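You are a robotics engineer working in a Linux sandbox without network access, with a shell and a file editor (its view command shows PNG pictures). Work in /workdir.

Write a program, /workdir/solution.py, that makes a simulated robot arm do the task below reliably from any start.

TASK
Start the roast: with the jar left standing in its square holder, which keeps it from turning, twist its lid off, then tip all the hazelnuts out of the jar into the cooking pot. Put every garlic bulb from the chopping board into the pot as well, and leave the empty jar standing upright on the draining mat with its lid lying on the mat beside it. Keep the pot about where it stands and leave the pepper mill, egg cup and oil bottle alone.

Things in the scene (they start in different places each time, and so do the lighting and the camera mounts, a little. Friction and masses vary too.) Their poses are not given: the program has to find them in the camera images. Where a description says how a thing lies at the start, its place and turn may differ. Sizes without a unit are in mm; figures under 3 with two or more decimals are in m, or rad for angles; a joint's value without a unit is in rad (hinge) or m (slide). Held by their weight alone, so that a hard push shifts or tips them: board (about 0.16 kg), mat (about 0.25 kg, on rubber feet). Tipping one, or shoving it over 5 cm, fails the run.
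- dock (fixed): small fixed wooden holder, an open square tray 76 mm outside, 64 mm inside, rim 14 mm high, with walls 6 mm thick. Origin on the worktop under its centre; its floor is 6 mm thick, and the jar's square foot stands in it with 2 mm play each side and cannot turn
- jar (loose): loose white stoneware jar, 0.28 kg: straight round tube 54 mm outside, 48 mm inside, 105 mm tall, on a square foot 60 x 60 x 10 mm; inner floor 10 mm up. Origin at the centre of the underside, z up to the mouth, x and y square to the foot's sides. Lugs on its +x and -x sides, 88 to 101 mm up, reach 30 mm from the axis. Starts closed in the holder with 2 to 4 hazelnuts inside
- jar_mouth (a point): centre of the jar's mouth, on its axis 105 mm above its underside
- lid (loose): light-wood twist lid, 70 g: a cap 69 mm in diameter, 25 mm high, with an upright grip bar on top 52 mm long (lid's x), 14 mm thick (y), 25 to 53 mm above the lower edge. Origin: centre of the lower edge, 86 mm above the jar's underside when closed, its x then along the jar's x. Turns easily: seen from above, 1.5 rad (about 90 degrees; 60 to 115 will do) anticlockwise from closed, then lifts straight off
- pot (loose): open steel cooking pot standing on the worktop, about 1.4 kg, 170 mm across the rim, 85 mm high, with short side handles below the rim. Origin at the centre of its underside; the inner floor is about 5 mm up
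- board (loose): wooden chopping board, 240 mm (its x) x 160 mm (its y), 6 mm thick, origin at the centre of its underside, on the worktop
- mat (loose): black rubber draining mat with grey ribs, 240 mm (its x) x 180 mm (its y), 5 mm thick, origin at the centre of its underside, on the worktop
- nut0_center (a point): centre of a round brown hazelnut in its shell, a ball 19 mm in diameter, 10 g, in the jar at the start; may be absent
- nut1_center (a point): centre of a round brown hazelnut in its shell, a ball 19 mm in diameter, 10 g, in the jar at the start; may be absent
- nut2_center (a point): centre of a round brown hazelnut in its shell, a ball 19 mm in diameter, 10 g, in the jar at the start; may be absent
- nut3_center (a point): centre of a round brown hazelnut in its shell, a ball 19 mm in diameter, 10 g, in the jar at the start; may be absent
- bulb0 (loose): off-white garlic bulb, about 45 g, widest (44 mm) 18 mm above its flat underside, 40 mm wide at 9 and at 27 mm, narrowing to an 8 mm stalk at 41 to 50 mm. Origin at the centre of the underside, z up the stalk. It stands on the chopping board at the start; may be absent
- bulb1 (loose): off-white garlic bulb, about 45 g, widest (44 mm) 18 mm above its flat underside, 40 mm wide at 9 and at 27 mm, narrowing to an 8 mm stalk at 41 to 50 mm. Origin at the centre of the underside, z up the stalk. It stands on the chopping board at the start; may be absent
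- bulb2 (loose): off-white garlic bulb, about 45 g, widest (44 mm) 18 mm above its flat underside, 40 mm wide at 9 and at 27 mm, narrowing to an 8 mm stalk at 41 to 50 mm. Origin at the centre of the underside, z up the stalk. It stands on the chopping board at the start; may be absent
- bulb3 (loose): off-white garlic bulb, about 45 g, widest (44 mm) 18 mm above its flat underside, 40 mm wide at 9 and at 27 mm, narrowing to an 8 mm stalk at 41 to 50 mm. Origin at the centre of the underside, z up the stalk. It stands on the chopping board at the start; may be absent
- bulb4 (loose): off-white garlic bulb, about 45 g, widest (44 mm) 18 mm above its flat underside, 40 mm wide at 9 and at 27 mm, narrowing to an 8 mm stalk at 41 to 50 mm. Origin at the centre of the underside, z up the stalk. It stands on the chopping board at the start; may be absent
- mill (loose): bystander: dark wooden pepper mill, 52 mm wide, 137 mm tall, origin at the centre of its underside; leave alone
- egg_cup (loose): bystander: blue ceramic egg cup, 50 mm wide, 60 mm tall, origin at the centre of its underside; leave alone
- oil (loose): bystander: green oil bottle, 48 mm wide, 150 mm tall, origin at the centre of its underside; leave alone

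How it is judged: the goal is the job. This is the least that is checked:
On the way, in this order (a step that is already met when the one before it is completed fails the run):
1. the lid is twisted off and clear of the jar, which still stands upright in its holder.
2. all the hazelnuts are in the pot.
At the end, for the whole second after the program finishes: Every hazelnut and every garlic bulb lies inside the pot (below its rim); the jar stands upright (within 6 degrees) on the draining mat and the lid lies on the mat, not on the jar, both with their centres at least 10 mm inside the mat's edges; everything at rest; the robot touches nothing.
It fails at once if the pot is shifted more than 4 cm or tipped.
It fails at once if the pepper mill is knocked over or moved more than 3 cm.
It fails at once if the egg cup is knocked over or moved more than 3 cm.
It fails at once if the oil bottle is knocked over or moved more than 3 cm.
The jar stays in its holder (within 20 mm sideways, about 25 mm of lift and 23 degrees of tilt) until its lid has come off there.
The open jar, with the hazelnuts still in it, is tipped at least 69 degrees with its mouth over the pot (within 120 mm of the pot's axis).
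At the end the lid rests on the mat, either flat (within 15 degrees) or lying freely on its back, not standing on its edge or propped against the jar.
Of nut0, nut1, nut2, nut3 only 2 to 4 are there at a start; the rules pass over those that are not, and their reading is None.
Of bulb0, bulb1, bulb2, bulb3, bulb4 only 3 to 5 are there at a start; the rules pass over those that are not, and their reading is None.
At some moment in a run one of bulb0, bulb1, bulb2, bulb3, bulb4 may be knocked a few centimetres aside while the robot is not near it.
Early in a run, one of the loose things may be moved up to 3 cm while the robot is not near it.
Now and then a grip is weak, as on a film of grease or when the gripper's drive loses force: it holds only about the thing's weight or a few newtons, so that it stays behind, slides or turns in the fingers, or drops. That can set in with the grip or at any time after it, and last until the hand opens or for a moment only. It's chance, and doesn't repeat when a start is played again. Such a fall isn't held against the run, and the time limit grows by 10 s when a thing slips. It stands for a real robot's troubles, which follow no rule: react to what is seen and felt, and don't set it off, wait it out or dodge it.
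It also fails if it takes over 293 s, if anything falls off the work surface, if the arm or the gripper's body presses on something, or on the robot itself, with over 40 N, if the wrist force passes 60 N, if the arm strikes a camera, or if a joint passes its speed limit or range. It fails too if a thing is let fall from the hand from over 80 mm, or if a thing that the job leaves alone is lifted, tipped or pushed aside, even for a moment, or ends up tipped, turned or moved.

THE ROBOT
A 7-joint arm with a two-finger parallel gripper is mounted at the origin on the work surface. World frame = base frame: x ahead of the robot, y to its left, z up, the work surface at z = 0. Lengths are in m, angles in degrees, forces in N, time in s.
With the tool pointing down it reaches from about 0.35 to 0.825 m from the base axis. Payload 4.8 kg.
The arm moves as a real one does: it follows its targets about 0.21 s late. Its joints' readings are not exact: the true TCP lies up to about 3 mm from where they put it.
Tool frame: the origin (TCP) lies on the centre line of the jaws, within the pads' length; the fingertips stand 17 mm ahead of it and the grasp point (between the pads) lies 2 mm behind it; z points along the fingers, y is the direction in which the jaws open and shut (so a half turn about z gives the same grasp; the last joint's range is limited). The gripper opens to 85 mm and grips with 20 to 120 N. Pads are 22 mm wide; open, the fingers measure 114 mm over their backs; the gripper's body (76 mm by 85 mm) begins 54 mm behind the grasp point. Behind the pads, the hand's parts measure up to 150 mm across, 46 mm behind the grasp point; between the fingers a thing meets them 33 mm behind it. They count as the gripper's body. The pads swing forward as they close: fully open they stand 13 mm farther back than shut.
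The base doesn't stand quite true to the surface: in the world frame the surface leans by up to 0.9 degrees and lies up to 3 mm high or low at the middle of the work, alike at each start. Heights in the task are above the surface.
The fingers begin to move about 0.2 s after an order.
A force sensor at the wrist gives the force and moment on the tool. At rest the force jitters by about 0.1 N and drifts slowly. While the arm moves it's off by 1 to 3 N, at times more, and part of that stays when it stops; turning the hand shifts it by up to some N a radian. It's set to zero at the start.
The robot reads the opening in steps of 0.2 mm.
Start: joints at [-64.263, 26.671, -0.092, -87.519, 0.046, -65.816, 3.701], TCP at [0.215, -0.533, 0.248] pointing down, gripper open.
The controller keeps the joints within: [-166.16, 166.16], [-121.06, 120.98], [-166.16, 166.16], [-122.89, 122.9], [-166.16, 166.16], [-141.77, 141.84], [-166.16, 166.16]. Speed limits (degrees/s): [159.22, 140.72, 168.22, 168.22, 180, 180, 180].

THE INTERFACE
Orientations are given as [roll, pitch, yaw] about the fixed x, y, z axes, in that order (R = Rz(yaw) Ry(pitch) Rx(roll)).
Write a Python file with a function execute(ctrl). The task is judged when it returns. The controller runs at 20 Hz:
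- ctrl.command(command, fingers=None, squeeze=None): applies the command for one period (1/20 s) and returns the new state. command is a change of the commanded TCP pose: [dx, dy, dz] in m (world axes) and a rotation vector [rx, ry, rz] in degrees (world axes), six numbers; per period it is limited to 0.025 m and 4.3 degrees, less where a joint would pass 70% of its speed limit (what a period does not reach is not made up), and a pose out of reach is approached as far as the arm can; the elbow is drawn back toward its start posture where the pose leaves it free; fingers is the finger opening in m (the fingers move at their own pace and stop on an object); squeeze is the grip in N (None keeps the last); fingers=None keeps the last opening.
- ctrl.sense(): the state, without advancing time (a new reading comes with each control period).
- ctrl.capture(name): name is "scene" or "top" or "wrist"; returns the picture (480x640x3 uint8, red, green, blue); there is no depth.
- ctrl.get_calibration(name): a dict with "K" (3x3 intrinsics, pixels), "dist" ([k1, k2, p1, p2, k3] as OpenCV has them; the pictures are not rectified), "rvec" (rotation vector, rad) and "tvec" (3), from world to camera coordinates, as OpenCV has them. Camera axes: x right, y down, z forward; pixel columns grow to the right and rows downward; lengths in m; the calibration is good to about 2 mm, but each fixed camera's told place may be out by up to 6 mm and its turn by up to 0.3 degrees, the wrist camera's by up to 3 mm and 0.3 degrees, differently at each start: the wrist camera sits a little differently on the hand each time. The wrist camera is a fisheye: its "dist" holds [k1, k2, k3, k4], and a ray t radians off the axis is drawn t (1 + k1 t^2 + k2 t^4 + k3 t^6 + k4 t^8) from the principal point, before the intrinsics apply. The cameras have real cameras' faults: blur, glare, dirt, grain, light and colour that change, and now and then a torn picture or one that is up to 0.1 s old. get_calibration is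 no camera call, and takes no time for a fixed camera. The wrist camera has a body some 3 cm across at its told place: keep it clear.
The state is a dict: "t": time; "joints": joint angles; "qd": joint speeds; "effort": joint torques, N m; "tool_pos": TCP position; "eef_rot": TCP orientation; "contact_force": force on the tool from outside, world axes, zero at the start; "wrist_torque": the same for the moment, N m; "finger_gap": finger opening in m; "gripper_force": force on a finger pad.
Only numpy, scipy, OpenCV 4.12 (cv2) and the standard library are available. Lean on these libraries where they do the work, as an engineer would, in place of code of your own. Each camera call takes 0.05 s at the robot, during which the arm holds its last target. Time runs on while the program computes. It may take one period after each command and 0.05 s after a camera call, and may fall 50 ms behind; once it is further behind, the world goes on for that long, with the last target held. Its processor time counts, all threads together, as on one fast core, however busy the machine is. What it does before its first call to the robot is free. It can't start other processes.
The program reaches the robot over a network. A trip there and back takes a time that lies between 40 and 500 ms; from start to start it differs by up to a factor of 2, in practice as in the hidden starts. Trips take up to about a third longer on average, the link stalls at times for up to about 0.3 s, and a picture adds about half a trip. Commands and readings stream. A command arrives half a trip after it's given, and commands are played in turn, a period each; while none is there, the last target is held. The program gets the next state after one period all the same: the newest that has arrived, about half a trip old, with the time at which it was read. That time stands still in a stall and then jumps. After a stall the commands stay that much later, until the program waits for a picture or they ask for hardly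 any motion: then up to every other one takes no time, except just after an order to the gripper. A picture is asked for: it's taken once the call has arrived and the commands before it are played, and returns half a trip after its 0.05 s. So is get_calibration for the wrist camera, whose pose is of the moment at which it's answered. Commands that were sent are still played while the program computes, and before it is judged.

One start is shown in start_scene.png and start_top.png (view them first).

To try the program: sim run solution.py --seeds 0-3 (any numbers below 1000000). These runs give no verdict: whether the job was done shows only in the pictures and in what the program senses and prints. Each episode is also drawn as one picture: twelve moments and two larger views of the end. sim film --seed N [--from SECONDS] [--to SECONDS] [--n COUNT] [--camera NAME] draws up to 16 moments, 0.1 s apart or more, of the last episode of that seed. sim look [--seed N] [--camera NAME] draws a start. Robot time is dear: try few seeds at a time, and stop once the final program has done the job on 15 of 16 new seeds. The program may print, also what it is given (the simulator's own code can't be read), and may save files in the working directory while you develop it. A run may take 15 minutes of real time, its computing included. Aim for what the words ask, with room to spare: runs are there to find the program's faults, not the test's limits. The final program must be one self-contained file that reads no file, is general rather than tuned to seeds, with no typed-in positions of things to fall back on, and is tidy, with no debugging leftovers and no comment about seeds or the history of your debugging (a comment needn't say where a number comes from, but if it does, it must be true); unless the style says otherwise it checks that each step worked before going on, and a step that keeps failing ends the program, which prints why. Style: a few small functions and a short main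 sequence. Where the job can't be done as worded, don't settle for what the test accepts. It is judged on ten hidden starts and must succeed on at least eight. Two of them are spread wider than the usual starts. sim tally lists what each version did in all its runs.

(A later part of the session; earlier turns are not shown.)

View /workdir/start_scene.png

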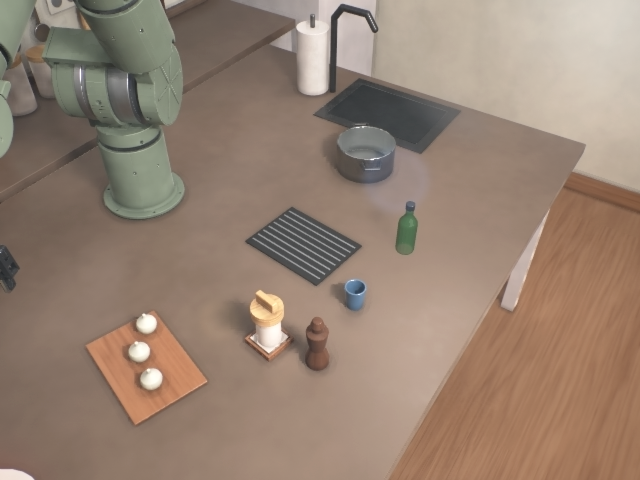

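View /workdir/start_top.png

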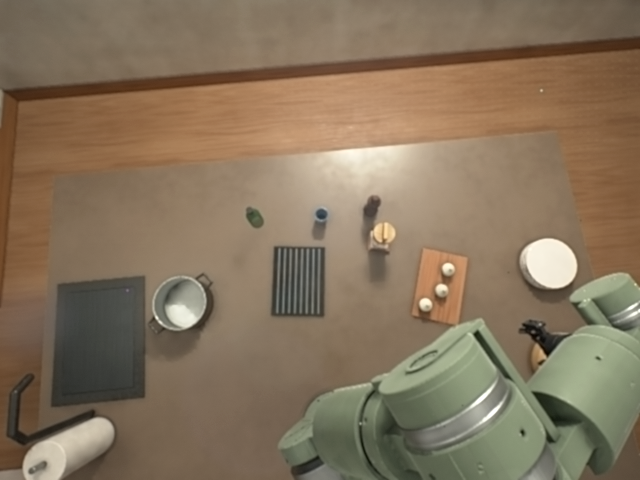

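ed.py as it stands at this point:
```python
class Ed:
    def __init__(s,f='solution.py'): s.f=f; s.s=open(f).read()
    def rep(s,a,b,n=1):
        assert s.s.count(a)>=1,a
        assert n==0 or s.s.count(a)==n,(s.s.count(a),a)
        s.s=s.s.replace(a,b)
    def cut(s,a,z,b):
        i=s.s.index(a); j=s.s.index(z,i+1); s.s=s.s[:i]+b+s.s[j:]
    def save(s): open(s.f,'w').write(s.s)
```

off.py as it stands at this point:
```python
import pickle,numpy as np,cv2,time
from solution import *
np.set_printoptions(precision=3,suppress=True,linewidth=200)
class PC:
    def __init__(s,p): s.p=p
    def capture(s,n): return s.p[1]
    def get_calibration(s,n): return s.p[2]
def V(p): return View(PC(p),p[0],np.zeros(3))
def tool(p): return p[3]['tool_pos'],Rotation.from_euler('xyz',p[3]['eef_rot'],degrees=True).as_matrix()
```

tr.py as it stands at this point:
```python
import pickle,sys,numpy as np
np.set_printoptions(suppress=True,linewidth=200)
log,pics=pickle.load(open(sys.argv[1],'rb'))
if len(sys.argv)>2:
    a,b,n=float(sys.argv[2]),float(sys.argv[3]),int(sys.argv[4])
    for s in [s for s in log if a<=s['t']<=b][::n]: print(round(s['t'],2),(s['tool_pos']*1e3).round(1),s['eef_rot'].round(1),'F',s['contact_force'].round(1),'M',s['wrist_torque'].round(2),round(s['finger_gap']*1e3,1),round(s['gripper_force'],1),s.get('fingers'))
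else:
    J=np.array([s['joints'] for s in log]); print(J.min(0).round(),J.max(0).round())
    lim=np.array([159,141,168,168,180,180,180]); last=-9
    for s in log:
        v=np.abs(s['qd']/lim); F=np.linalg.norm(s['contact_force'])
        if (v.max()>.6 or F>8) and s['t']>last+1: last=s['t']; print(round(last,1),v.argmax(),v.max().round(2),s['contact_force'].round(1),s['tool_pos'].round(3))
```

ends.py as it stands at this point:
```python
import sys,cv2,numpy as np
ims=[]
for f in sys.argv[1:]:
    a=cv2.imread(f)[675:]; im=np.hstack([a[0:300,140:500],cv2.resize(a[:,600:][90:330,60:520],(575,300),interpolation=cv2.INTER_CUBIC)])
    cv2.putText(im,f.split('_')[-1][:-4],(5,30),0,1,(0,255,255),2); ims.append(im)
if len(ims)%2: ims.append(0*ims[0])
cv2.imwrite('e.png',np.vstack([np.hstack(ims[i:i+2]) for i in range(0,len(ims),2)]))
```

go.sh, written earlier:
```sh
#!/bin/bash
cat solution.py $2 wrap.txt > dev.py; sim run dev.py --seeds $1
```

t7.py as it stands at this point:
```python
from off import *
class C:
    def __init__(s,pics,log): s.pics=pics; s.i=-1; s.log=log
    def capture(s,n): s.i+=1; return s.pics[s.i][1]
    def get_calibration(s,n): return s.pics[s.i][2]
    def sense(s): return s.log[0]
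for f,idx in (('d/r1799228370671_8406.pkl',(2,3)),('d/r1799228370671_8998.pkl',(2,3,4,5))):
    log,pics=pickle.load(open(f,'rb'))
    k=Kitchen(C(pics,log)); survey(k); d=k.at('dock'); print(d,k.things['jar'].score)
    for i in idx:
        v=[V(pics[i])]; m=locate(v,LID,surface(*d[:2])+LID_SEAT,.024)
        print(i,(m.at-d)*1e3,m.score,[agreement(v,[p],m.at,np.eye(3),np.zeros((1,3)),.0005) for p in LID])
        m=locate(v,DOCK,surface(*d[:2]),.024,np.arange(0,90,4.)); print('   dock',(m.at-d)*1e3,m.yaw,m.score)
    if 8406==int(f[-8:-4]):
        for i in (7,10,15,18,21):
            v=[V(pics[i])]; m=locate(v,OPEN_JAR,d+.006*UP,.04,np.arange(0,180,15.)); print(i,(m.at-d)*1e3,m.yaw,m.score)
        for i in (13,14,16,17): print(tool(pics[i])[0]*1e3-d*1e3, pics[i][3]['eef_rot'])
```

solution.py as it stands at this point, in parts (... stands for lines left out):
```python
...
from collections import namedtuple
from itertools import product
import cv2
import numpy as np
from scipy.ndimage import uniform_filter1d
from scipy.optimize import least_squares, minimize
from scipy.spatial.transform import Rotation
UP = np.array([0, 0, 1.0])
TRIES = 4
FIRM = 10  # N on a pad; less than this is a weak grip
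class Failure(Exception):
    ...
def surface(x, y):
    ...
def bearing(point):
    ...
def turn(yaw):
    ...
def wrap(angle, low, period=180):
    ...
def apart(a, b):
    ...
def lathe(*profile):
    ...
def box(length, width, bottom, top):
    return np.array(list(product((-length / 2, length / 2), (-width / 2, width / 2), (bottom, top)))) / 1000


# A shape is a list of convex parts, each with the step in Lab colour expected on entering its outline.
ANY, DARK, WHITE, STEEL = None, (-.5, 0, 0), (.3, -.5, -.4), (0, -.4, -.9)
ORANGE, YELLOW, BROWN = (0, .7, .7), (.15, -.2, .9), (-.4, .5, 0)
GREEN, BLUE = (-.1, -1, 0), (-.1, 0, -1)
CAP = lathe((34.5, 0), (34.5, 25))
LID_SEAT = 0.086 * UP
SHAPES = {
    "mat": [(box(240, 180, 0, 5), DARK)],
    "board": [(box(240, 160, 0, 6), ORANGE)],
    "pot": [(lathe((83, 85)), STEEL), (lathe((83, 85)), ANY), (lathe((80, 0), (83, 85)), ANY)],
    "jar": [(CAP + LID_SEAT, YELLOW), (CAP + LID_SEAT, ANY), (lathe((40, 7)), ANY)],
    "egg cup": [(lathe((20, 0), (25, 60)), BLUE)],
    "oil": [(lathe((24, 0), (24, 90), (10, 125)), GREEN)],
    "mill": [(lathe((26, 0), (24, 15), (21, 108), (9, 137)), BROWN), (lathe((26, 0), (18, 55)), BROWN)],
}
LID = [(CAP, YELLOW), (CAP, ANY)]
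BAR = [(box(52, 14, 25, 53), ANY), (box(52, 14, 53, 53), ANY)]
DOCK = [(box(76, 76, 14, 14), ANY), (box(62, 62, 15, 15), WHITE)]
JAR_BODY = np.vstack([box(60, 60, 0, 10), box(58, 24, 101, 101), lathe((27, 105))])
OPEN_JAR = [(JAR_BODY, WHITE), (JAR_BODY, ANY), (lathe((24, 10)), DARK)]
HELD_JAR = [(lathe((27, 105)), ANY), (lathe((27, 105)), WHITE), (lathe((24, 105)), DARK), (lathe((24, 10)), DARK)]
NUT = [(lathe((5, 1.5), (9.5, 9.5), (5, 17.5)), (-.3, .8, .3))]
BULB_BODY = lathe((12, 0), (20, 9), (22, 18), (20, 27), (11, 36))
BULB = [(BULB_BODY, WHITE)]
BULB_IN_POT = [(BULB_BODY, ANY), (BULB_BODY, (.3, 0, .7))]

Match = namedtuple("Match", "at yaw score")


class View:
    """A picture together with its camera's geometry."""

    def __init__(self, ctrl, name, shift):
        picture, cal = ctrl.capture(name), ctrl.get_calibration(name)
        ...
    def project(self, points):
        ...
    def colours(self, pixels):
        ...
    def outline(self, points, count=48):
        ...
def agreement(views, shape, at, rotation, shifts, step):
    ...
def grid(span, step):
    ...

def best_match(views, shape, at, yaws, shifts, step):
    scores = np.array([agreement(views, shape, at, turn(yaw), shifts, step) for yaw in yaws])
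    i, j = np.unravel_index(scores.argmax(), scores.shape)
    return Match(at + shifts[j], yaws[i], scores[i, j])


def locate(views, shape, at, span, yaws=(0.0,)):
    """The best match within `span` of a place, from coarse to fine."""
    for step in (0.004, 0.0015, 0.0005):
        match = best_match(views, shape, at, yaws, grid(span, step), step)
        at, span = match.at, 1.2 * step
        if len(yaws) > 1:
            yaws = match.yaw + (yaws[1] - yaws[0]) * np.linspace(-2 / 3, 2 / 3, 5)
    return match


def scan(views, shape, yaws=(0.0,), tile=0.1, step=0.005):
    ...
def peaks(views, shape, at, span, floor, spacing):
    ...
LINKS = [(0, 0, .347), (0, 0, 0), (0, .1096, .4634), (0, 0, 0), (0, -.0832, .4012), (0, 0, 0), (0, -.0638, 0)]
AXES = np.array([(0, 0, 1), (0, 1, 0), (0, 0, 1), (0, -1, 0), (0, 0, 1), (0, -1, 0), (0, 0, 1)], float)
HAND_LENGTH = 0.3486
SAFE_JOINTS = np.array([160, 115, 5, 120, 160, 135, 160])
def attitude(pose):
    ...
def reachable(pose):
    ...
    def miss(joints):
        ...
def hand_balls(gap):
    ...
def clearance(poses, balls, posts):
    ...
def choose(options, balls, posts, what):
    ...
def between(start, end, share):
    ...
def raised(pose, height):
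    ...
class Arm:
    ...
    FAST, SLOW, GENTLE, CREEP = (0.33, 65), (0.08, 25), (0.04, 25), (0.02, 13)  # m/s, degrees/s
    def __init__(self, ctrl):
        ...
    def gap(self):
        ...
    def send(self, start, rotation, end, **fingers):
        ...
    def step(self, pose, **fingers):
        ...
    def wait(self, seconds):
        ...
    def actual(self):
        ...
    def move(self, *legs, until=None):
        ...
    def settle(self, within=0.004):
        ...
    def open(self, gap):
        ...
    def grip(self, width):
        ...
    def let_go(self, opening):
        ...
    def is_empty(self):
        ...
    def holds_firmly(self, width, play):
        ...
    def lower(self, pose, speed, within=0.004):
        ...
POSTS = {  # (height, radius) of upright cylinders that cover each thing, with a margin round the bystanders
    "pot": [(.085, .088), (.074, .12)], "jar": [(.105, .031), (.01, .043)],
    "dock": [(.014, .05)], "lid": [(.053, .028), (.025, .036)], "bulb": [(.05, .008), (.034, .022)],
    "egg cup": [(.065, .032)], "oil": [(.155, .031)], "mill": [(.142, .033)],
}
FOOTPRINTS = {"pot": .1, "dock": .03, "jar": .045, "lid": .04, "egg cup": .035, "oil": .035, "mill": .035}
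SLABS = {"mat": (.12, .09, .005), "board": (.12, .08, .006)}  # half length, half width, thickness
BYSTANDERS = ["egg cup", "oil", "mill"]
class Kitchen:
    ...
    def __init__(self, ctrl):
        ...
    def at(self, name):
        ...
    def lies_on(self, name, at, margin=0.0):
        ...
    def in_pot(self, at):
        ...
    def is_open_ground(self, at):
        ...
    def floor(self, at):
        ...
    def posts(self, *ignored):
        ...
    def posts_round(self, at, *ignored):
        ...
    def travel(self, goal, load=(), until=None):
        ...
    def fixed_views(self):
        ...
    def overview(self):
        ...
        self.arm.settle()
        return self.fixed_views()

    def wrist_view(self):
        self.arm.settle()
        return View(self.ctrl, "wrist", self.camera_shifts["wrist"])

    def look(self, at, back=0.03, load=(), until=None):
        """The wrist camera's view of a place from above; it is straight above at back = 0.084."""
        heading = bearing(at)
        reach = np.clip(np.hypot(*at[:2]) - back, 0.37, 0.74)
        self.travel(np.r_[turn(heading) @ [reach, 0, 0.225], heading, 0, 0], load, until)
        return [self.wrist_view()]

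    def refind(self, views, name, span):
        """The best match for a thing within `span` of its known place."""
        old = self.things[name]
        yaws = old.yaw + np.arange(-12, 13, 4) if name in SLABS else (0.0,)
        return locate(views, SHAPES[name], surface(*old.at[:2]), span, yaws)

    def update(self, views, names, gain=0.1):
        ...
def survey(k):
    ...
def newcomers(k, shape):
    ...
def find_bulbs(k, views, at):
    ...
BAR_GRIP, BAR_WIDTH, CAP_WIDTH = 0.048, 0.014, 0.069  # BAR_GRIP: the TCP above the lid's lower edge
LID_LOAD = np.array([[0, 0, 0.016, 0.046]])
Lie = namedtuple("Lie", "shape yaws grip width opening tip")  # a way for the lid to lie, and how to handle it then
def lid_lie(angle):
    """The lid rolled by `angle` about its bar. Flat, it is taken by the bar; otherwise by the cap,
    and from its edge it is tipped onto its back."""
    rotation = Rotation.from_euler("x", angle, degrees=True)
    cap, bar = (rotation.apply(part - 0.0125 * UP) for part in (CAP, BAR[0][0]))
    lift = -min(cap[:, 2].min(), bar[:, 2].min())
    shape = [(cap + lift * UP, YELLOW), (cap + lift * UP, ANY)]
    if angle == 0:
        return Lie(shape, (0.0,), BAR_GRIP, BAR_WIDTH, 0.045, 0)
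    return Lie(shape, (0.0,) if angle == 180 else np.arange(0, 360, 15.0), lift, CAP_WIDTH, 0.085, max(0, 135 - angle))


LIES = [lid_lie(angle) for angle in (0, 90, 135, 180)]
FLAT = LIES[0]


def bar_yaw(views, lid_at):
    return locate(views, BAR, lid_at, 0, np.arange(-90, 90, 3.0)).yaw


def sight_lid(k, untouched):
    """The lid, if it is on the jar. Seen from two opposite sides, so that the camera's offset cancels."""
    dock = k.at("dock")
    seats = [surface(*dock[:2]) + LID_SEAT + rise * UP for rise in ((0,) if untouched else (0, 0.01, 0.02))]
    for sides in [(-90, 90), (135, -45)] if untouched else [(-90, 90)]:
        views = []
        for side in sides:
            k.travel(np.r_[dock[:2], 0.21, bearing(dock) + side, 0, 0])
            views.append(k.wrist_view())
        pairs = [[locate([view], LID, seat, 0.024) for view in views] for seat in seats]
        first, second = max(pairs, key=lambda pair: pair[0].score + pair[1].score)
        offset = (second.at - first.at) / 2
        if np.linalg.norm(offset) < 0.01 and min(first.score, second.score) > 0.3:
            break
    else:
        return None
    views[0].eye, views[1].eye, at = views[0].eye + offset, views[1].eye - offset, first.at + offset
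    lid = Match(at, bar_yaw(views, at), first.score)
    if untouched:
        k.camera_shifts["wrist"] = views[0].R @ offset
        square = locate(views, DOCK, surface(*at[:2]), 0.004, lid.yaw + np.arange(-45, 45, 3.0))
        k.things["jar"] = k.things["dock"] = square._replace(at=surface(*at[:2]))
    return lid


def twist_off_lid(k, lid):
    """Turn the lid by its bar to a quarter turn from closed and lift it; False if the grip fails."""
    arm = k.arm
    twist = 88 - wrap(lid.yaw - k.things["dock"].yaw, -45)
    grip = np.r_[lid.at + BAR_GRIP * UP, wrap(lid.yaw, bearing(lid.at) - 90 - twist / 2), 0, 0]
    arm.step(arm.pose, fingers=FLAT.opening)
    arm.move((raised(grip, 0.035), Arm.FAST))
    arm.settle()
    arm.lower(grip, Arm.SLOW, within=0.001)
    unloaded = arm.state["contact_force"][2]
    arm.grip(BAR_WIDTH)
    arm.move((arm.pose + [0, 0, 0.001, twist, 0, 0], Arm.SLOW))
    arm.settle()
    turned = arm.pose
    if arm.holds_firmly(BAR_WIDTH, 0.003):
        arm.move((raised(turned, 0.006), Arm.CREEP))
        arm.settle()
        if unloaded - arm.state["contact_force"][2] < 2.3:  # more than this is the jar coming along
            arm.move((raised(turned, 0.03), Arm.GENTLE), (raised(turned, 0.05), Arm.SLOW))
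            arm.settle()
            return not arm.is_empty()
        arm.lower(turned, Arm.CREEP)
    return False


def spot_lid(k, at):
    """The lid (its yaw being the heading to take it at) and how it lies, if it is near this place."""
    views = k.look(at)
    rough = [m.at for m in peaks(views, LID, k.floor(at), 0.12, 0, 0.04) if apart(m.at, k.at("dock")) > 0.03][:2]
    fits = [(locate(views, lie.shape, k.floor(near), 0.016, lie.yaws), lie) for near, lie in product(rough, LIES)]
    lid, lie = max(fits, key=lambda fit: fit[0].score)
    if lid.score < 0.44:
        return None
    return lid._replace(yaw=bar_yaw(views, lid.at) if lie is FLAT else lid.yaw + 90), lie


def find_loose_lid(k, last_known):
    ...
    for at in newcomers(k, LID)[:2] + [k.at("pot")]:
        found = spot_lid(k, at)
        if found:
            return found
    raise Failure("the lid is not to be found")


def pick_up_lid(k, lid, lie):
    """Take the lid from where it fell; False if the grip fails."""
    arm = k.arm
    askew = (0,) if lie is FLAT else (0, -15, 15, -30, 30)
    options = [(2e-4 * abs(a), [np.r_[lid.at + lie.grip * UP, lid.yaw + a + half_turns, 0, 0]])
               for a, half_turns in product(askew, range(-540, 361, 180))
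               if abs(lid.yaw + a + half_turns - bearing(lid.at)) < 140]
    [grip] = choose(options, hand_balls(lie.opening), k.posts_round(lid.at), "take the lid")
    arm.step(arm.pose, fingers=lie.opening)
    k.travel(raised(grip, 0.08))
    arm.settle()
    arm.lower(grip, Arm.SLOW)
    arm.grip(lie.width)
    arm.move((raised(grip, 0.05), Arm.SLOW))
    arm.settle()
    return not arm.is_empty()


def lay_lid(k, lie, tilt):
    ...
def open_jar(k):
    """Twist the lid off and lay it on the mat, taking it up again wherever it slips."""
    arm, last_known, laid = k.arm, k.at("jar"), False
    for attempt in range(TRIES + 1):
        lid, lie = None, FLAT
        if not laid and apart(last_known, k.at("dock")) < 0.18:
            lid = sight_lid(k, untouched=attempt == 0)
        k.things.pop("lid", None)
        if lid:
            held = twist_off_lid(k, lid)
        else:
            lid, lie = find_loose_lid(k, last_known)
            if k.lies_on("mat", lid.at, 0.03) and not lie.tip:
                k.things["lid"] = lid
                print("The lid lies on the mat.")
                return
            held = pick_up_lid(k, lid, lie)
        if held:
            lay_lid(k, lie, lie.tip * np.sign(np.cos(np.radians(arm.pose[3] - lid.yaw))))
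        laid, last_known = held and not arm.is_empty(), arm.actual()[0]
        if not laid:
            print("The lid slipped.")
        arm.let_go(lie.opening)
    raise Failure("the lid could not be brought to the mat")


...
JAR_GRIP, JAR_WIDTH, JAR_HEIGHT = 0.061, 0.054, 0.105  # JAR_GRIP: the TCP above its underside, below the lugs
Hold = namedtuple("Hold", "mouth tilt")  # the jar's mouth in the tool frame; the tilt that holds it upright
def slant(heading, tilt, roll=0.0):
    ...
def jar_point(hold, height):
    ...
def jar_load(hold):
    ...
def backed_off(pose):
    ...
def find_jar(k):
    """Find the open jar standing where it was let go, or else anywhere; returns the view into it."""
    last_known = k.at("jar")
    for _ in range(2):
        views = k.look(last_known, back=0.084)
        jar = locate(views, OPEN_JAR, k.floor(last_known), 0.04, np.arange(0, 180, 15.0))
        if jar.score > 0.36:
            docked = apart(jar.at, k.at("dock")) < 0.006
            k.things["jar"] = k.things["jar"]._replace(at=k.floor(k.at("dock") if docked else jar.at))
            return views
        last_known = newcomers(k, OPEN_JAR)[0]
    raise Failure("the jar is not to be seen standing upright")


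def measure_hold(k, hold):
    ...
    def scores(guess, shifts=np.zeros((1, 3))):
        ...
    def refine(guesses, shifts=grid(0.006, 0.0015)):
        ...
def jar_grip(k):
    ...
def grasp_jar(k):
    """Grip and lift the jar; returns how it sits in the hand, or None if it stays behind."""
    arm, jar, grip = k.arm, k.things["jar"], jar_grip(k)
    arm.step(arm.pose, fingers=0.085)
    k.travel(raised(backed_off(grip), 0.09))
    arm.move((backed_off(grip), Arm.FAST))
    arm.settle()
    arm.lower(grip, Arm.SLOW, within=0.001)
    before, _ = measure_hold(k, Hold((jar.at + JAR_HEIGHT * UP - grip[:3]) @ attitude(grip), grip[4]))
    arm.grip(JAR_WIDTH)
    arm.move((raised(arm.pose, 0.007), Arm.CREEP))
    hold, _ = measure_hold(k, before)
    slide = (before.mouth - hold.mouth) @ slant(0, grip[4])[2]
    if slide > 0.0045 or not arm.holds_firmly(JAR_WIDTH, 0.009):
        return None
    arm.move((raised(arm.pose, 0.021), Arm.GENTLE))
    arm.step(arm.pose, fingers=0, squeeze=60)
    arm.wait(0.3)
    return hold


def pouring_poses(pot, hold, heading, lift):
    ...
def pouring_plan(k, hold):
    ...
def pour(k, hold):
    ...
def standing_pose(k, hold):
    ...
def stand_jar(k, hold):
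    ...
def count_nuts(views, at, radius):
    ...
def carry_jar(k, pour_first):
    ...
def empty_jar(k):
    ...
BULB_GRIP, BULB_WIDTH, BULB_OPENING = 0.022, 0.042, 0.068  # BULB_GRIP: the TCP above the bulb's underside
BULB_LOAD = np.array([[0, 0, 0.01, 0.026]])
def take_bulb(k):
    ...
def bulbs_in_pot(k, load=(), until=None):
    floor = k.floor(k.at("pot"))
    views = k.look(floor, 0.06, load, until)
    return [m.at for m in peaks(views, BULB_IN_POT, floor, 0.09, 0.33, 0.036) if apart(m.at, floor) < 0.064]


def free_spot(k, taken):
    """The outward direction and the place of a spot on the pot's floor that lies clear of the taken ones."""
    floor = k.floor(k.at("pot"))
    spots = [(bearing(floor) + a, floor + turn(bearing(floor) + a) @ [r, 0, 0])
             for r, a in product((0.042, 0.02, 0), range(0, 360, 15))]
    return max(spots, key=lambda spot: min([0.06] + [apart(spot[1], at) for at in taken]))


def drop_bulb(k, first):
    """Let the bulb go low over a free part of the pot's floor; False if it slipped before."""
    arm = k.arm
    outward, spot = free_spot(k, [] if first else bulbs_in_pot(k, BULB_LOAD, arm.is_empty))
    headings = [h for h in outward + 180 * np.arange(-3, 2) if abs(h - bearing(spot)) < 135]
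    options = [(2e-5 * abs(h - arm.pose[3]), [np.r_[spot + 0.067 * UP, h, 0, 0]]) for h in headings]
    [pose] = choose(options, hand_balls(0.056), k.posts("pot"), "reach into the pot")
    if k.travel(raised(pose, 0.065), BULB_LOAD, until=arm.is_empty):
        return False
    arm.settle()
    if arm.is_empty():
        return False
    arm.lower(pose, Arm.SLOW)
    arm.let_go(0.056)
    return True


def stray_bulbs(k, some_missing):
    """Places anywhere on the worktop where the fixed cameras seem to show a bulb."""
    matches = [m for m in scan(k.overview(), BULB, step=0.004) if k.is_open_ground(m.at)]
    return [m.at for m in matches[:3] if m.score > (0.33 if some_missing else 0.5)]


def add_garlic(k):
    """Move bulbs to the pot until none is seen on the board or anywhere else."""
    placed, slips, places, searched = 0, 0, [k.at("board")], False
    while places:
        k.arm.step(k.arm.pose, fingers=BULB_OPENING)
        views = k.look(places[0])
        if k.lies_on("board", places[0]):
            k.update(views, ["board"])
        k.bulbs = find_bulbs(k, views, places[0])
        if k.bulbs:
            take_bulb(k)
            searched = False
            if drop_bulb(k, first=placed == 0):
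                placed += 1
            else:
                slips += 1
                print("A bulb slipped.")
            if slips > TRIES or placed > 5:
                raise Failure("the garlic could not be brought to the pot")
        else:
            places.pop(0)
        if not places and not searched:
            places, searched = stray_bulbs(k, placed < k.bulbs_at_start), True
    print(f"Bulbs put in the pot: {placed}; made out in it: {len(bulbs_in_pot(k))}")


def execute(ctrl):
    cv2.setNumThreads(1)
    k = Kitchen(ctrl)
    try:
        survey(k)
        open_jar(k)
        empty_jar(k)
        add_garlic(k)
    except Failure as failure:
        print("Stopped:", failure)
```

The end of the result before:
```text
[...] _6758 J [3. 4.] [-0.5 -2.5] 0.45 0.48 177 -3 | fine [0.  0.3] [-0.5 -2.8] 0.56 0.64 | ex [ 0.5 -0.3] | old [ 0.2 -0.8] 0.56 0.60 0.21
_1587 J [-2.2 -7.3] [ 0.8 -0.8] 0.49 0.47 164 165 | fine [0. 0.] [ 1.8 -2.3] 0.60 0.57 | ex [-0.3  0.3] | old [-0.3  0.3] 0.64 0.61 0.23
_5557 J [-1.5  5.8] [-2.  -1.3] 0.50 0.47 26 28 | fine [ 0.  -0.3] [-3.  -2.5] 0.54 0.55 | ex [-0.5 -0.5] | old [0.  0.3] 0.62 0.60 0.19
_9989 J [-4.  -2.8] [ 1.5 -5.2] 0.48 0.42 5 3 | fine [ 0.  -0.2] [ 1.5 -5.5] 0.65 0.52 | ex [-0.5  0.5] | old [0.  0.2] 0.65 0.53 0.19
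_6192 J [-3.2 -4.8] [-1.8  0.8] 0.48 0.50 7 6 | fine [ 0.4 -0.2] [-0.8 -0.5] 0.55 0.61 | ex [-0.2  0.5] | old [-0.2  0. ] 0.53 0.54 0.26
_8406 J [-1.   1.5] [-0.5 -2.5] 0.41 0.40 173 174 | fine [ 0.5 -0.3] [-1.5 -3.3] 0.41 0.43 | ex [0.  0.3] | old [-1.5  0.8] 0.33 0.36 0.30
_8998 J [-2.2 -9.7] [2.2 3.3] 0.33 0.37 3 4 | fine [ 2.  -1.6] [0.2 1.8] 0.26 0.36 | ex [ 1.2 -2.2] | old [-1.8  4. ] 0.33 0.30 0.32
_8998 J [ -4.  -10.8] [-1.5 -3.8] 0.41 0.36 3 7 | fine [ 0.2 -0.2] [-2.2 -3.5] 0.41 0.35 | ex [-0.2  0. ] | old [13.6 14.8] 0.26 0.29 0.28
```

```bash
cd /workdir && cp solution.py sol_v73.py && cat > e1.py <<'E'
from ed import Ed
e=Ed()
e.rep('''GREEN, BLUE = (-.1, -1, 0), (-.1, 0, -1)''','''GREEN, BLUE, PALE = (-.1, -1, 0), (-.1, 0, -1), (.3, -.7, .6)''')
e.rep('LID = [(CAP, YELLOW), (CAP, ANY)]','LID = [(CAP, PALE), (CAP, ANY)]')
e.rep('''JAR_BODY = np''','''CLOSED_JAR = DOCK + [(part + LID_SEAT, colour) for part, colour in LID + BAR[:1]]
JAR_BODY = np''')
e.rep('''def locate(views, shape, at, span, yaws=(0.0,)):
    """The best match within `span` of a place, from coarse to fine."""
    for step in (0.004, 0.0015, 0.0005):''','''def locate(views, shape, at, span, yaws=(0.0,), steps=(0.004, 0.0015, 0.0005)):
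    """The best match within `span` of a place, from coarse to fine."""
    for step in steps:''')
e.cut('    def look(self','    def refind','''    def look(self, at, back=0.03, side=0, load=(), until=None):
        """The wrist camera's view of a place from above; it is straight above at back = 0.084."""
        heading = bearing(at) + side
        place = (at - turn(heading) @ [back, 0, 0])[:2]
        place *= np.clip(np.hypot(*place), 0.37, 0.74) / np.hypot(*place)
        self.travel(np.r_[place, 0.225, heading, 0, 0], load, until)
        return [self.wrist_view()]

    def looks(self, at, back=0.03, count=3):
        """Views of a place from one side after another, as glare can blind any one of them."""
        return (self.look(at, back, side) for side in (0, 45, -45)[:count])

''')
e.rep('shape = [(cap + lift * UP, YELLOW), (cap + lift * UP, ANY)]','shape = [(cap + lift * UP, colour) for _, colour in LID]')
e.cut('def sight_lid','def twist_off_lid','''def opposite_views(k, side):
    """Two views of the holder with the hand a half turn apart, so that the camera's offset cancels."""
    views = []
    for heading in bearing(k.at("dock")) + side + np.array([-90, 90]):
        k.travel(np.r_[k.at("dock")[:2], 0.21, heading, 0, 0])
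        views.append(k.wrist_view())
    return views


def sight_closed_jar(k):
    """Measure the lid's place and the holder's, and with them the wrist camera's offset."""
    sightings = []
    for side in (0, 45, -45):
        views = opposite_views(k, side)
        rough = [locate([view], CLOSED_JAR, k.at("dock"), 0.024, np.arange(0, 180, 6.0)) for view in views]
        first, second = (locate([view], LID, m.at + LID_SEAT, 0.004, steps=FINE) for view, m in zip(views, rough))
        offset = (second.at - first.at) / 2
        agreed = np.linalg.norm(offset) < 0.01 and abs(wrap(rough[0].yaw - rough[1].yaw, -90)) < 10
        sightings.append((min(first.score, second.score) * agreed, views, first.at + offset, offset, rough[0].yaw))
        if sightings[-1][0] > 0.36:
            break
    score, views, at, offset, yaw = max(sightings, key=lambda sighting: sighting[0])
    if score < 0.22:
        raise Failure("the closed jar is not to be seen in its holder")
    views[0].eye, views[1].eye = views[0].eye + offset, views[1].eye - offset
    k.camera_shifts["wrist"] = views[0].R @ offset
    yaw = locate(views, CLOSED_JAR, at - LID_SEAT, 0, yaw + np.arange(-9, 10, 1.5), FINE).yaw
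    k.things["jar"] = k.things["dock"] = Match(surface(*at[:2]), yaw, score)
    return Match(at, yaw, score)


def lid_on_jar(k):
    """The lid, if it is still or again on the jar."""
    views = opposite_views(k, 0)
    fits = [locate(views, LID, k.at("dock") + LID_SEAT + rise * UP, 0.018, steps=FINE) for rise in (0, 0.01, 0.02)]
    lid = max(fits, key=lambda m: m.score)
    return lid._replace(yaw=bar_yaw(views, lid.at)) if lid.score > 0.32 else None


''')
e.rep('Match = namedtuple("Match", "at yaw score")','Match = namedtuple("Match", "at yaw score")\nFINE = (0.001, 0.0005)  # search steps for a thing close to the wrist camera')
e.cut('def spot_lid','def pick_up_lid','''def spot_lid(k, at, looks):
    """The lid (its yaw being the heading to take it at) and how it lies, if it is near this place."""
    for views in k.looks(at, count=looks):
        rough = [m.at for m in peaks(views, LID, k.floor(at), 0.12, 0, 0.04) if apart(m.at, k.at("dock")) > 0.03][:2]
        fits = [(locate(views, lie.shape, k.floor(near), 0.016, lie.yaws), lie) for near, lie in product(rough, LIES)]
        lid, lie = max(fits, key=lambda fit: fit[0].score)
        if lid.score > 0.44:
            return lid._replace(yaw=bar_yaw(views, lid.at) if lie is FLAT else lid.yaw + 90), lie
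    return None


def find_loose_lid(k, last_known):
    """Look for the lid where it was let go, then all over the worktop, then in the pot."""
    found = spot_lid(k, last_known, looks=2)
    if found:
        return found
    likeliest, second = newcomers(k, LID)[:2]
    for at, looks in (likeliest, 3), (second, 1), (k.at("pot"), 2):
        found = spot_lid(k, at, looks)
        if found:
            return found
    raise Failure("the lid is not to be found")


''')
e.rep('''            lid = sight_lid(k, untouched=attempt == 0)''','''            lid = lid_on_jar(k) if attempt else sight_closed_jar(k)''')
e.rep('''        views = k.look(last_known, back=0.084)
        jar = locate(views, OPEN_JAR, k.floor(last_known), 0.04, np.arange(0, 180, 15.0))
        if jar.score > 0.36:
            docked = apart(jar.at, k.at("dock")) < 0.006
            k.things["jar"] = k.things["jar"]._replace(at=k.floor(k.at("dock") if docked else jar.at))
            return views
''','''        for views in k.looks(last_known, back=0.084):
            jar = locate(views, OPEN_JAR, k.floor(last_known), 0.04, np.arange(0, 180, 15.0))
            if jar.score > 0.36:
                docked = apart(jar.at, k.at("dock")) < 0.006
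                k.things["jar"] = k.things["jar"]._replace(at=k.floor(k.at("dock") if docked else jar.at))
                return views
''')
e.rep('''    arm.grip(JAR_WIDTH)
    arm.move((raised(arm.pose, 0.007)''','''    off_centre = before.mouth * [0, 1, 0]
    if abs(off_centre[1]) > 0.0015:  # closing off centre would jam the jar in its holder
        arm.move((arm.pose + np.r_[attitude(grip) @ off_centre, 0, 0, 0], Arm.CREEP))
        before = before._replace(mouth=before.mouth - off_centre)
    arm.grip(JAR_WIDTH)
    arm.move((raised(arm.pose, 0.007)''')
e.rep('views = k.look(floor, 0.06, load, until)','views = k.look(floor, 0.06, load=load, until=until)')
e.rep('''def drop_bulb(k, first):
    """Let the bulb go low over a free part of the pot's floor; False if it slipped before."""
    arm = k.arm
    outward, spot = free_spot(k, [] if first else bulbs_in_pot(k, BULB_LOAD, arm.is_empty))
''','''def drop_bulb(k, used):
    """Let the bulb go low over a free spot in the pot, and add that to the `used` ones; False if it slipped before."""
    arm = k.arm
    seen = bulbs_in_pot(k, BULB_LOAD, arm.is_empty) if used else []
    outward, spot = free_spot(k, seen if len(seen) >= len(used) else seen + used)
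''')
e.rep('''    arm.let_go(0.056)
''','''    arm.let_go(0.056)
    used.append(spot)
''')
e.cut('def add_garlic','def execute','''def look_for_bulbs(k, at, some_missing):
    """The bulbs that the wrist camera finds around a place."""
    for views in k.looks(at, count=3 if some_missing else 1):
        if k.lies_on("board", at):
            k.update(views, ["board"])
        bulbs = find_bulbs(k, views, at)
        if bulbs:
            return bulbs
    return []


def add_garlic(k):
    """Move bulbs to the pot until none is seen on the board or anywhere else."""
    placed, slips, places, searched = [], 0, [k.at("board")], False
    while places:
        some_missing = len(placed) < k.bulbs_at_start
        k.arm.step(k.arm.pose, fingers=BULB_OPENING)
        k.bulbs = look_for_bulbs(k, places[0], some_missing)
        if k.bulbs:
            take_bulb(k)
            searched = False
            if not drop_bulb(k, placed):
                slips += 1
                print("A bulb slipped.")
            if slips > TRIES or len(placed) > 5:
                raise Failure("the garlic could not be brought to the pot")
        else:
            places.pop(0)
        if not places and not searched:
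            places, searched = stray_bulbs(k, some_missing), True
    print(f"Bulbs put in the pot: {len(placed)}; made out in it: {len(bulbs_in_pot(k))}")


''')
e.save()
E
python3 e1.py; awk 'length>120' solution.py
cat > t10.py <<'E'
from off import *
import glob,solution as S
class C:
    def __init__(s,pics,log): s.pics=pics; s.i=-1; s.log=log
    def capture(s,n): s.i+=1; return s.pics[s.i][1]
    def get_calibration(s,n): return s.pics[s.i][2]
    def sense(s): return s.log[0]
import io,contextlib
for f,ps in pickle.load(open('lids.pk','rb')):
    log,pics=pickle.load(open(f,'rb'))
    k=Kitchen(C(pics,log))
    with contextlib.redirect_stdout(io.StringIO()): survey(k)
    sc=' '.join('%.2f'%m.score for m in list(k.things.values())[:7])
    S.opposite_views=lambda k,side:[View(PC(p),'wrist',k.camera_shifts['wrist']) for p in ps]
    lid=sight_closed_jar(k); l2=lid_on_jar(k)
    r=[]
    for i,p in enumerate(pics):
        pos,R=tool(p)
        if p[0]=='wrist' and apart(pos,lid.at)<.008 and pos[2]<.085 and abs(p[3]['eef_rot'][1])>30:
            k.wrist_view=lambda:View(PC(p),'wrist',k.camera_shifts['wrist']); k.arm.state=p[3]
            h,_=measure_hold(k,Hold((k.at('dock')+.111*UP-pos)@R,abs(p[3]['eef_rot'][1]))); r.append((round(h.mouth[1]*1e3,1),round(((k.at('dock')-pos)@R)[1]*1e3,1)))
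    print(f[-9:-4],sc,'| %.1f %.2f'%(lid.yaw,lid.score),l2 and ('%.1f %.2f'%(wrap(l2.yaw,-3),l2.score),((l2.at-lid.at)*1e3).round(1)),[tuple(map(float,x)) for x in r[:2]])
E
python3 t10.py
```

```text
11959 0.71 0.63 0.61 0.68 0.76 0.71 0.61 | 168.2 0.46 ('170.7 0.56', array([0., 0., 0.])) [(-0.2, -1.0), (-0.2, -0.9)]
11988 0.77 0.68 0.64 0.69 0.77 0.71 0.61 | 10.8 0.58 ('8.0 0.59', array([ 0.,  0., -0.])) [(-0.9, -1.9), (-1.0, -1.5)]
12001 0.74 0.55 0.59 0.62 0.71 0.71 0.37 | 153.5 0.51 ('153.7 0.56', array([ 0.,  0., -0.])) [(-1.1, -2.3), (-1.2, -2.5)]
12096 0.73 0.62 0.65 0.69 0.75 0.75 0.66 | 19.7 0.60 ('19.3 0.61', array([0., 0., 0.])) [(-1.0, -1.3), (-1.1, -1.6)]
58619 0.73 0.57 0.48 0.66 0.74 0.70 0.62 | 161.2 0.57 ('158.3 0.61', array([ 0.,  0., -0.])) [(-0.8, -0.4), (-0.7, -0.8)]
58621 0.68 0.60 0.63 0.62 0.71 0.61 0.64 | -3.3 0.56 ('-2.0 0.60', array([0., 0., 0.])) [(0.1, -0.1), (-0.2, -0.3)]
58622 0.77 0.68 0.69 0.67 0.75 0.74 0.69 | 10.2 0.54 ('13.3 0.56', array([ 0.,  0., -0.])) [(-0.0, -0.7), (-0.2, -0.7)]
58684 0.75 0.56 0.50 0.63 0.75 0.68 0.64 | -1.8 0.51 ('-0.3 0.52', array([ 0.,  0., -0.])) [(-1.6, 0.2), (-0.6, -0.9)]
20263 0.77 0.68 0.69 0.67 0.75 0.74 0.69 | 9.2 0.54 ('13.3 0.56', array([ 0.,  0., -0.])) [(0.3, -0.5), (-0.4, -0.7)]
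_6968 0.71 0.63 0.61 0.68 0.76 0.71 0.61 | 168.5 0.46 ('-2.7 0.57', array([0., 0., 0.])) []
_7056 0.73 0.62 0.65 0.69 0.75 0.75 0.66 | 21.0 0.60 ('20.7 0.61', array([0., 0., 0.])) []
_1821 0.77 0.68 0.64 0.69 0.77 0.71 0.61 | 10.8 0.58 ('8.3 0.59', array([ 0.,  0., -0.])) []
_1978 0.75 0.56 0.50 0.63 0.75 0.68 0.64 | -2.0 0.48 ('-0.3 0.53', array([ 0.,  0., -0.])) []
_1821 0.77 0.68 0.64 0.69 0.77 0.71 0.61 | 10.7 0.57 ('8.7 0.59', array([ 0.,  0., -0.])) []
_6968 0.71 0.63 0.61 0.68 0.76 0.71 0.61 | 168.7 0.46 ('175.3 0.56', array([0., 0., 0.])) []
_7056 0.73 0.62 0.65 0.69 0.75 0.75 0.66 | 17.2 0.60 ('20.7 0.60', array([0., 0., 0.])) [(-0.8, -0.5), (-0.2, -0.6)]
_7056 0.73 0.62 0.65 0.69 0.75 0.75 0.66 | 19.0 0.61 ('20.7 0.62', array([0., 0., 0.])) [(-1.1, -0.4), (-0.6, -0.6)]
6_450 0.77 0.68 0.69 0.67 0.75 0.74 0.69 | 17.8 0.54 ('14.0 0.56', array([ 0.,  0., -0.])) []
_1821 0.77 0.68 0.64 0.69 0.77 0.71 0.61 | 9.8 0.58 ('5.7 0.59', array([ 0.,  0., -0.])) []
_6968 0.71 0.63 0.61 0.68 0.76 0.71 0.61 | 169.2 0.46 ('-2.7 0.56', array([0., 0., 0.])) []
_6758 0.68 0.59 0.63 0.62 0.71 0.61 0.63 | 177.3 0.56 ('-2.3 0.60', array([0., 0., 0.])) []
_1587 0.69 0.42 0.65 0.59 0.72 0.64 0.56 | 168.3 0.57 ('165.0 0.59', array([ 0.,  0., -0.])) [(0.1, -0.1), (-0.3, -1.9)]
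_5557 0.62 0.51 0.52 0.58 0.66 0.64 0.48 | 27.0 0.54 ('25.3 0.55', array([ 0.,  0., -0.])) [(-0.1, -0.2), (0.1, -0.7)]
_9989 0.69 0.59 0.61 0.60 0.75 0.70 0.48 | 4.3 0.52 ('1.0 0.59', array([ 0.,  0., -0.])) [(-0.0, -0.4), (-0.4, -0.5)]
_6192 0.63 0.57 0.56 0.60 0.72 0.60 0.53 | 9.7 0.55 ('6.7 0.58', array([ 0.,  0., -0.])) [(-0.1, 0.3), (-0.6, -0.4)]
_8406 0.75 0.65 0.63 0.66 0.77 0.67 0.68 | 171.7 0.41 ('174.3 0.42', array([ 0.,  0., -0.])) [(-1.5, 3.4), (-1.9, 4.3)]
_8998 0.69 0.55 0.54 0.53 0.72 0.61 0.55 | -0.8 0.26 None []
_8998 0.69 0.55 0.54 0.53 0.72 0.61 0.55 | 3.8 0.35 ('3.3 0.38', array([ 0. ,  0. , -0.1])) []
```

```bash
cd /workdir && cat > e2.py <<'E'
from ed import Ed
e=Ed()
e.rep('''        offset = (second.at - first.at) / 2
        agreed = np.linalg.norm(offset) < 0.01 and abs(wrap(rough[0].yaw - rough[1].yaw, -90)) < 10
        sightings.append((min(first.score, second.score) * agreed, views, first.at + offset, offset, rough[0].yaw))
''','''        offset, skew = (second.at - first.at) / 2, wrap(rough[1].yaw - rough[0].yaw, -90) / 2
        score = min(first.score, second.score) if np.linalg.norm(offset) < 0.01 and abs(skew) < 5 else 0
        sightings.append((score, first.at + offset, rough[0].yaw + skew, views[0].R @ offset))
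''')
e.rep('''        if sightings[-1][0] > 0.36:''','''        if score > 0.34:''')
e.rep('score, views, at, offset, yaw = max(','score, at, yaw, k.camera_shifts["wrist"] = max(')
e.cut('    views[0].eye, views[1].eye = ','    k.things["jar"] = k.things["dock"] = Match','')
e.save()
E
python3 e2.py; awk 'length>120' solution.py
cat > t11.py <<'E'
from off import *
log,pics=pickle.load(open('d/r1799228370671_8406.pkl','rb'))
class K: pass
k=K(); k.arm=Arm.__new__(Arm)
for sh in ((0,0,0),V(pics[2]).R@[-.0015,-.0033,0]):
  for i in (13,14,16,17,19,20,22,23,24):
    p=pics[i]; pos,R=tool(p); k.wrist_view=lambda:View(PC(p),'wrist',np.array(sh)); k.arm.state=p[3]
    g=Hold(.05*slant(0,50)[2]+[0,0,-.002],50); h,_=measure_hold(k,g); print(i,(h.mouth*1e3).round(1),h.tilt,h is g)
E
python3 t11.py
```

```text
13 [ 36.1   6.4 -32. ] 57.98286587850131 False
14 [ 32.3   0.2 -23.9] 48.78766708632948 False
16 [ 38.3   0.  -34.1] 50 True
17 [ 33.   -0.3 -23.6] 49.464135827660314 False
19 [ 33.6   7.5 -28.5] 50.04385588559171 False
20 [ 32.9  -0.2 -23.6] 49.60462230901088 False
22 [ 38.3   0.  -34.1] 50 True
23 [ 33.2  -0.2 -23.8] 49.448478831645794 False
24 [ 32.8   0.3 -23.1] 50.42423065174356 False
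13 [ 36.5   6.9 -27.9] 49.78059299156618 False
14 [ 35.7  -1.2 -24.1] 48.78850318004153 False
16 [ 36.2   6.7 -27.8] 49.69738042624966 False
17 [ 36.3  -1.6 -23.5] 49.63924115317684 False
19 [ 36.1   6.8 -27.8] 49.79183756786773 False
20 [ 38.3   0.  -34.1] 50 True
22 [ 36.4   6.7 -27.6] 49.69910737895884 False
23 [ 36.4  -1.7 -23.7] 49.4338378573256 False
24 [ 38.3   0.  -34.1] 50 True
```

```bash
cd /workdir && ./go.sh 400,404
```

```text
seed 400: ran (157.82 s, 6.11 s of it while the program computed)
  peaks (forces smoothed over 0.04 s; joint_speed as a share of its limit): {'wrist_N': 27.07, 'joint_speed': 0.55}
  printed:
    REC /workdir/d/r1799229100297_8406.pkl
    Bulbs on the board: 3
    The lid lies on the mat.
    The empty jar stands on the mat. Hazelnuts made out in the pot: 2
    Bulbs put in the pot: 3; made out in it: 3
seed 404: ran (227.13 s, 6.52 s of it while the program computed)
  peaks (forces smoothed over 0.04 s; joint_speed as a share of its limit): {'wrist_N': 20.58, 'joint_speed': 0.4}
  printed:
    REC /workdir/d/r1799229100470_8998.pkl
    Bulbs on the board: 5
    The lid lies on the mat.
    The empty jar stands on the mat. Hazelnuts made out in the pot: 4
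    Bulbs put in the pot: 5; made out in it: 5
seed 400 drawn, picture: /workdir/pics/film_75_400.png
seed 404 drawn, picture: /workdir/pics/film_75_404.png
2 run
```

```bash
cd /workdir && python3 tr.py d/r1799229100297_8406.pkl; python3 tr.py d/r1799229100470_8998.pkl; python3 -c "
import pickle
log,pics=pickle.load(open('d/r1799229100470_8998.pkl','rb'))
print([(p[0][0],round(p[3]['t'],1)) for p in pics]); print(len(log)/20)"; python3 ends.py pics/film_75_40[04].png
```

View /workdir/e.png

```text
[ -75.   13.  -23. -115.   -9. -107. -137.] [ 40.  65.  40. -56.  47. -32.  96.]
18.3 1 0.0 [-0.   3.8  7.8] [ 0.382 -0.42   0.128]
50.1 4 0.0 [-3.4 -0.7 10.2] [ 0.382 -0.422  0.064]
75.9 1 0.0 [-4.3 -2.2  8.8] [0.551 0.012 0.066]
93.7 2 0.0 [0.4 2.7 9.2] [ 0.495 -0.27   0.024]
111.6 4 0.0 [-1.9  2.6 15.2] [ 0.548 -0.19   0.025]
130.9 1 0.0 [-0.9  3.1 12.5] [ 0.589 -0.243  0.025]
[ -70.    9.  -23. -115.  -19.  -85. -131.] [ 44.  56.  34. -62.  51. -35. 101.]
37.6 2 0.0 [-0.4  0.2  8.3] [0.569 0.391 0.134]
102.4 0 0.0 [-4.2 -3.5 17.6] [ 0.526 -0.418  0.065]
125.0 2 0.0 [ 1.5  1.7 14.1] [ 0.545 -0.235  0.024]
140.1 4 0.0 [-1.8  2.  13.5] [ 0.687 -0.157  0.026]
161.6 4 0.0 [-2.7  2.  11.5] [ 0.62  -0.202  0.026]
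200.4 6 0.0 [-1.6  1.9 14.5] [ 0.601 -0.118  0.026]
[('t', 0.1), ('s', 0.4), ('w', 10.4), ('w', 16.6), ('w', 22.0), ('w', 28.0), ('t', 47.2), ('s', 47.4), ('w', 58.5), ('w', 64.2), ('t', 64.5), ('s', 64.7), ('w', 73.0), ('w', 75.4), ('w', 80.5), ('w', 93.1), ('w', 100.4), ('w', 109.3), ('w', 114.2), ('w', 118.6), ('w', 135.8), ('w', 145.7), ('w', 154.7), ('w', 167.3), ('w', 176.6), ('w', 188.0), ('w', 196.4), ('w', 205.8), ('w', 214.8), ('t', 219.7), ('s', 219.9), ('w', 225.4)]
209.85
```

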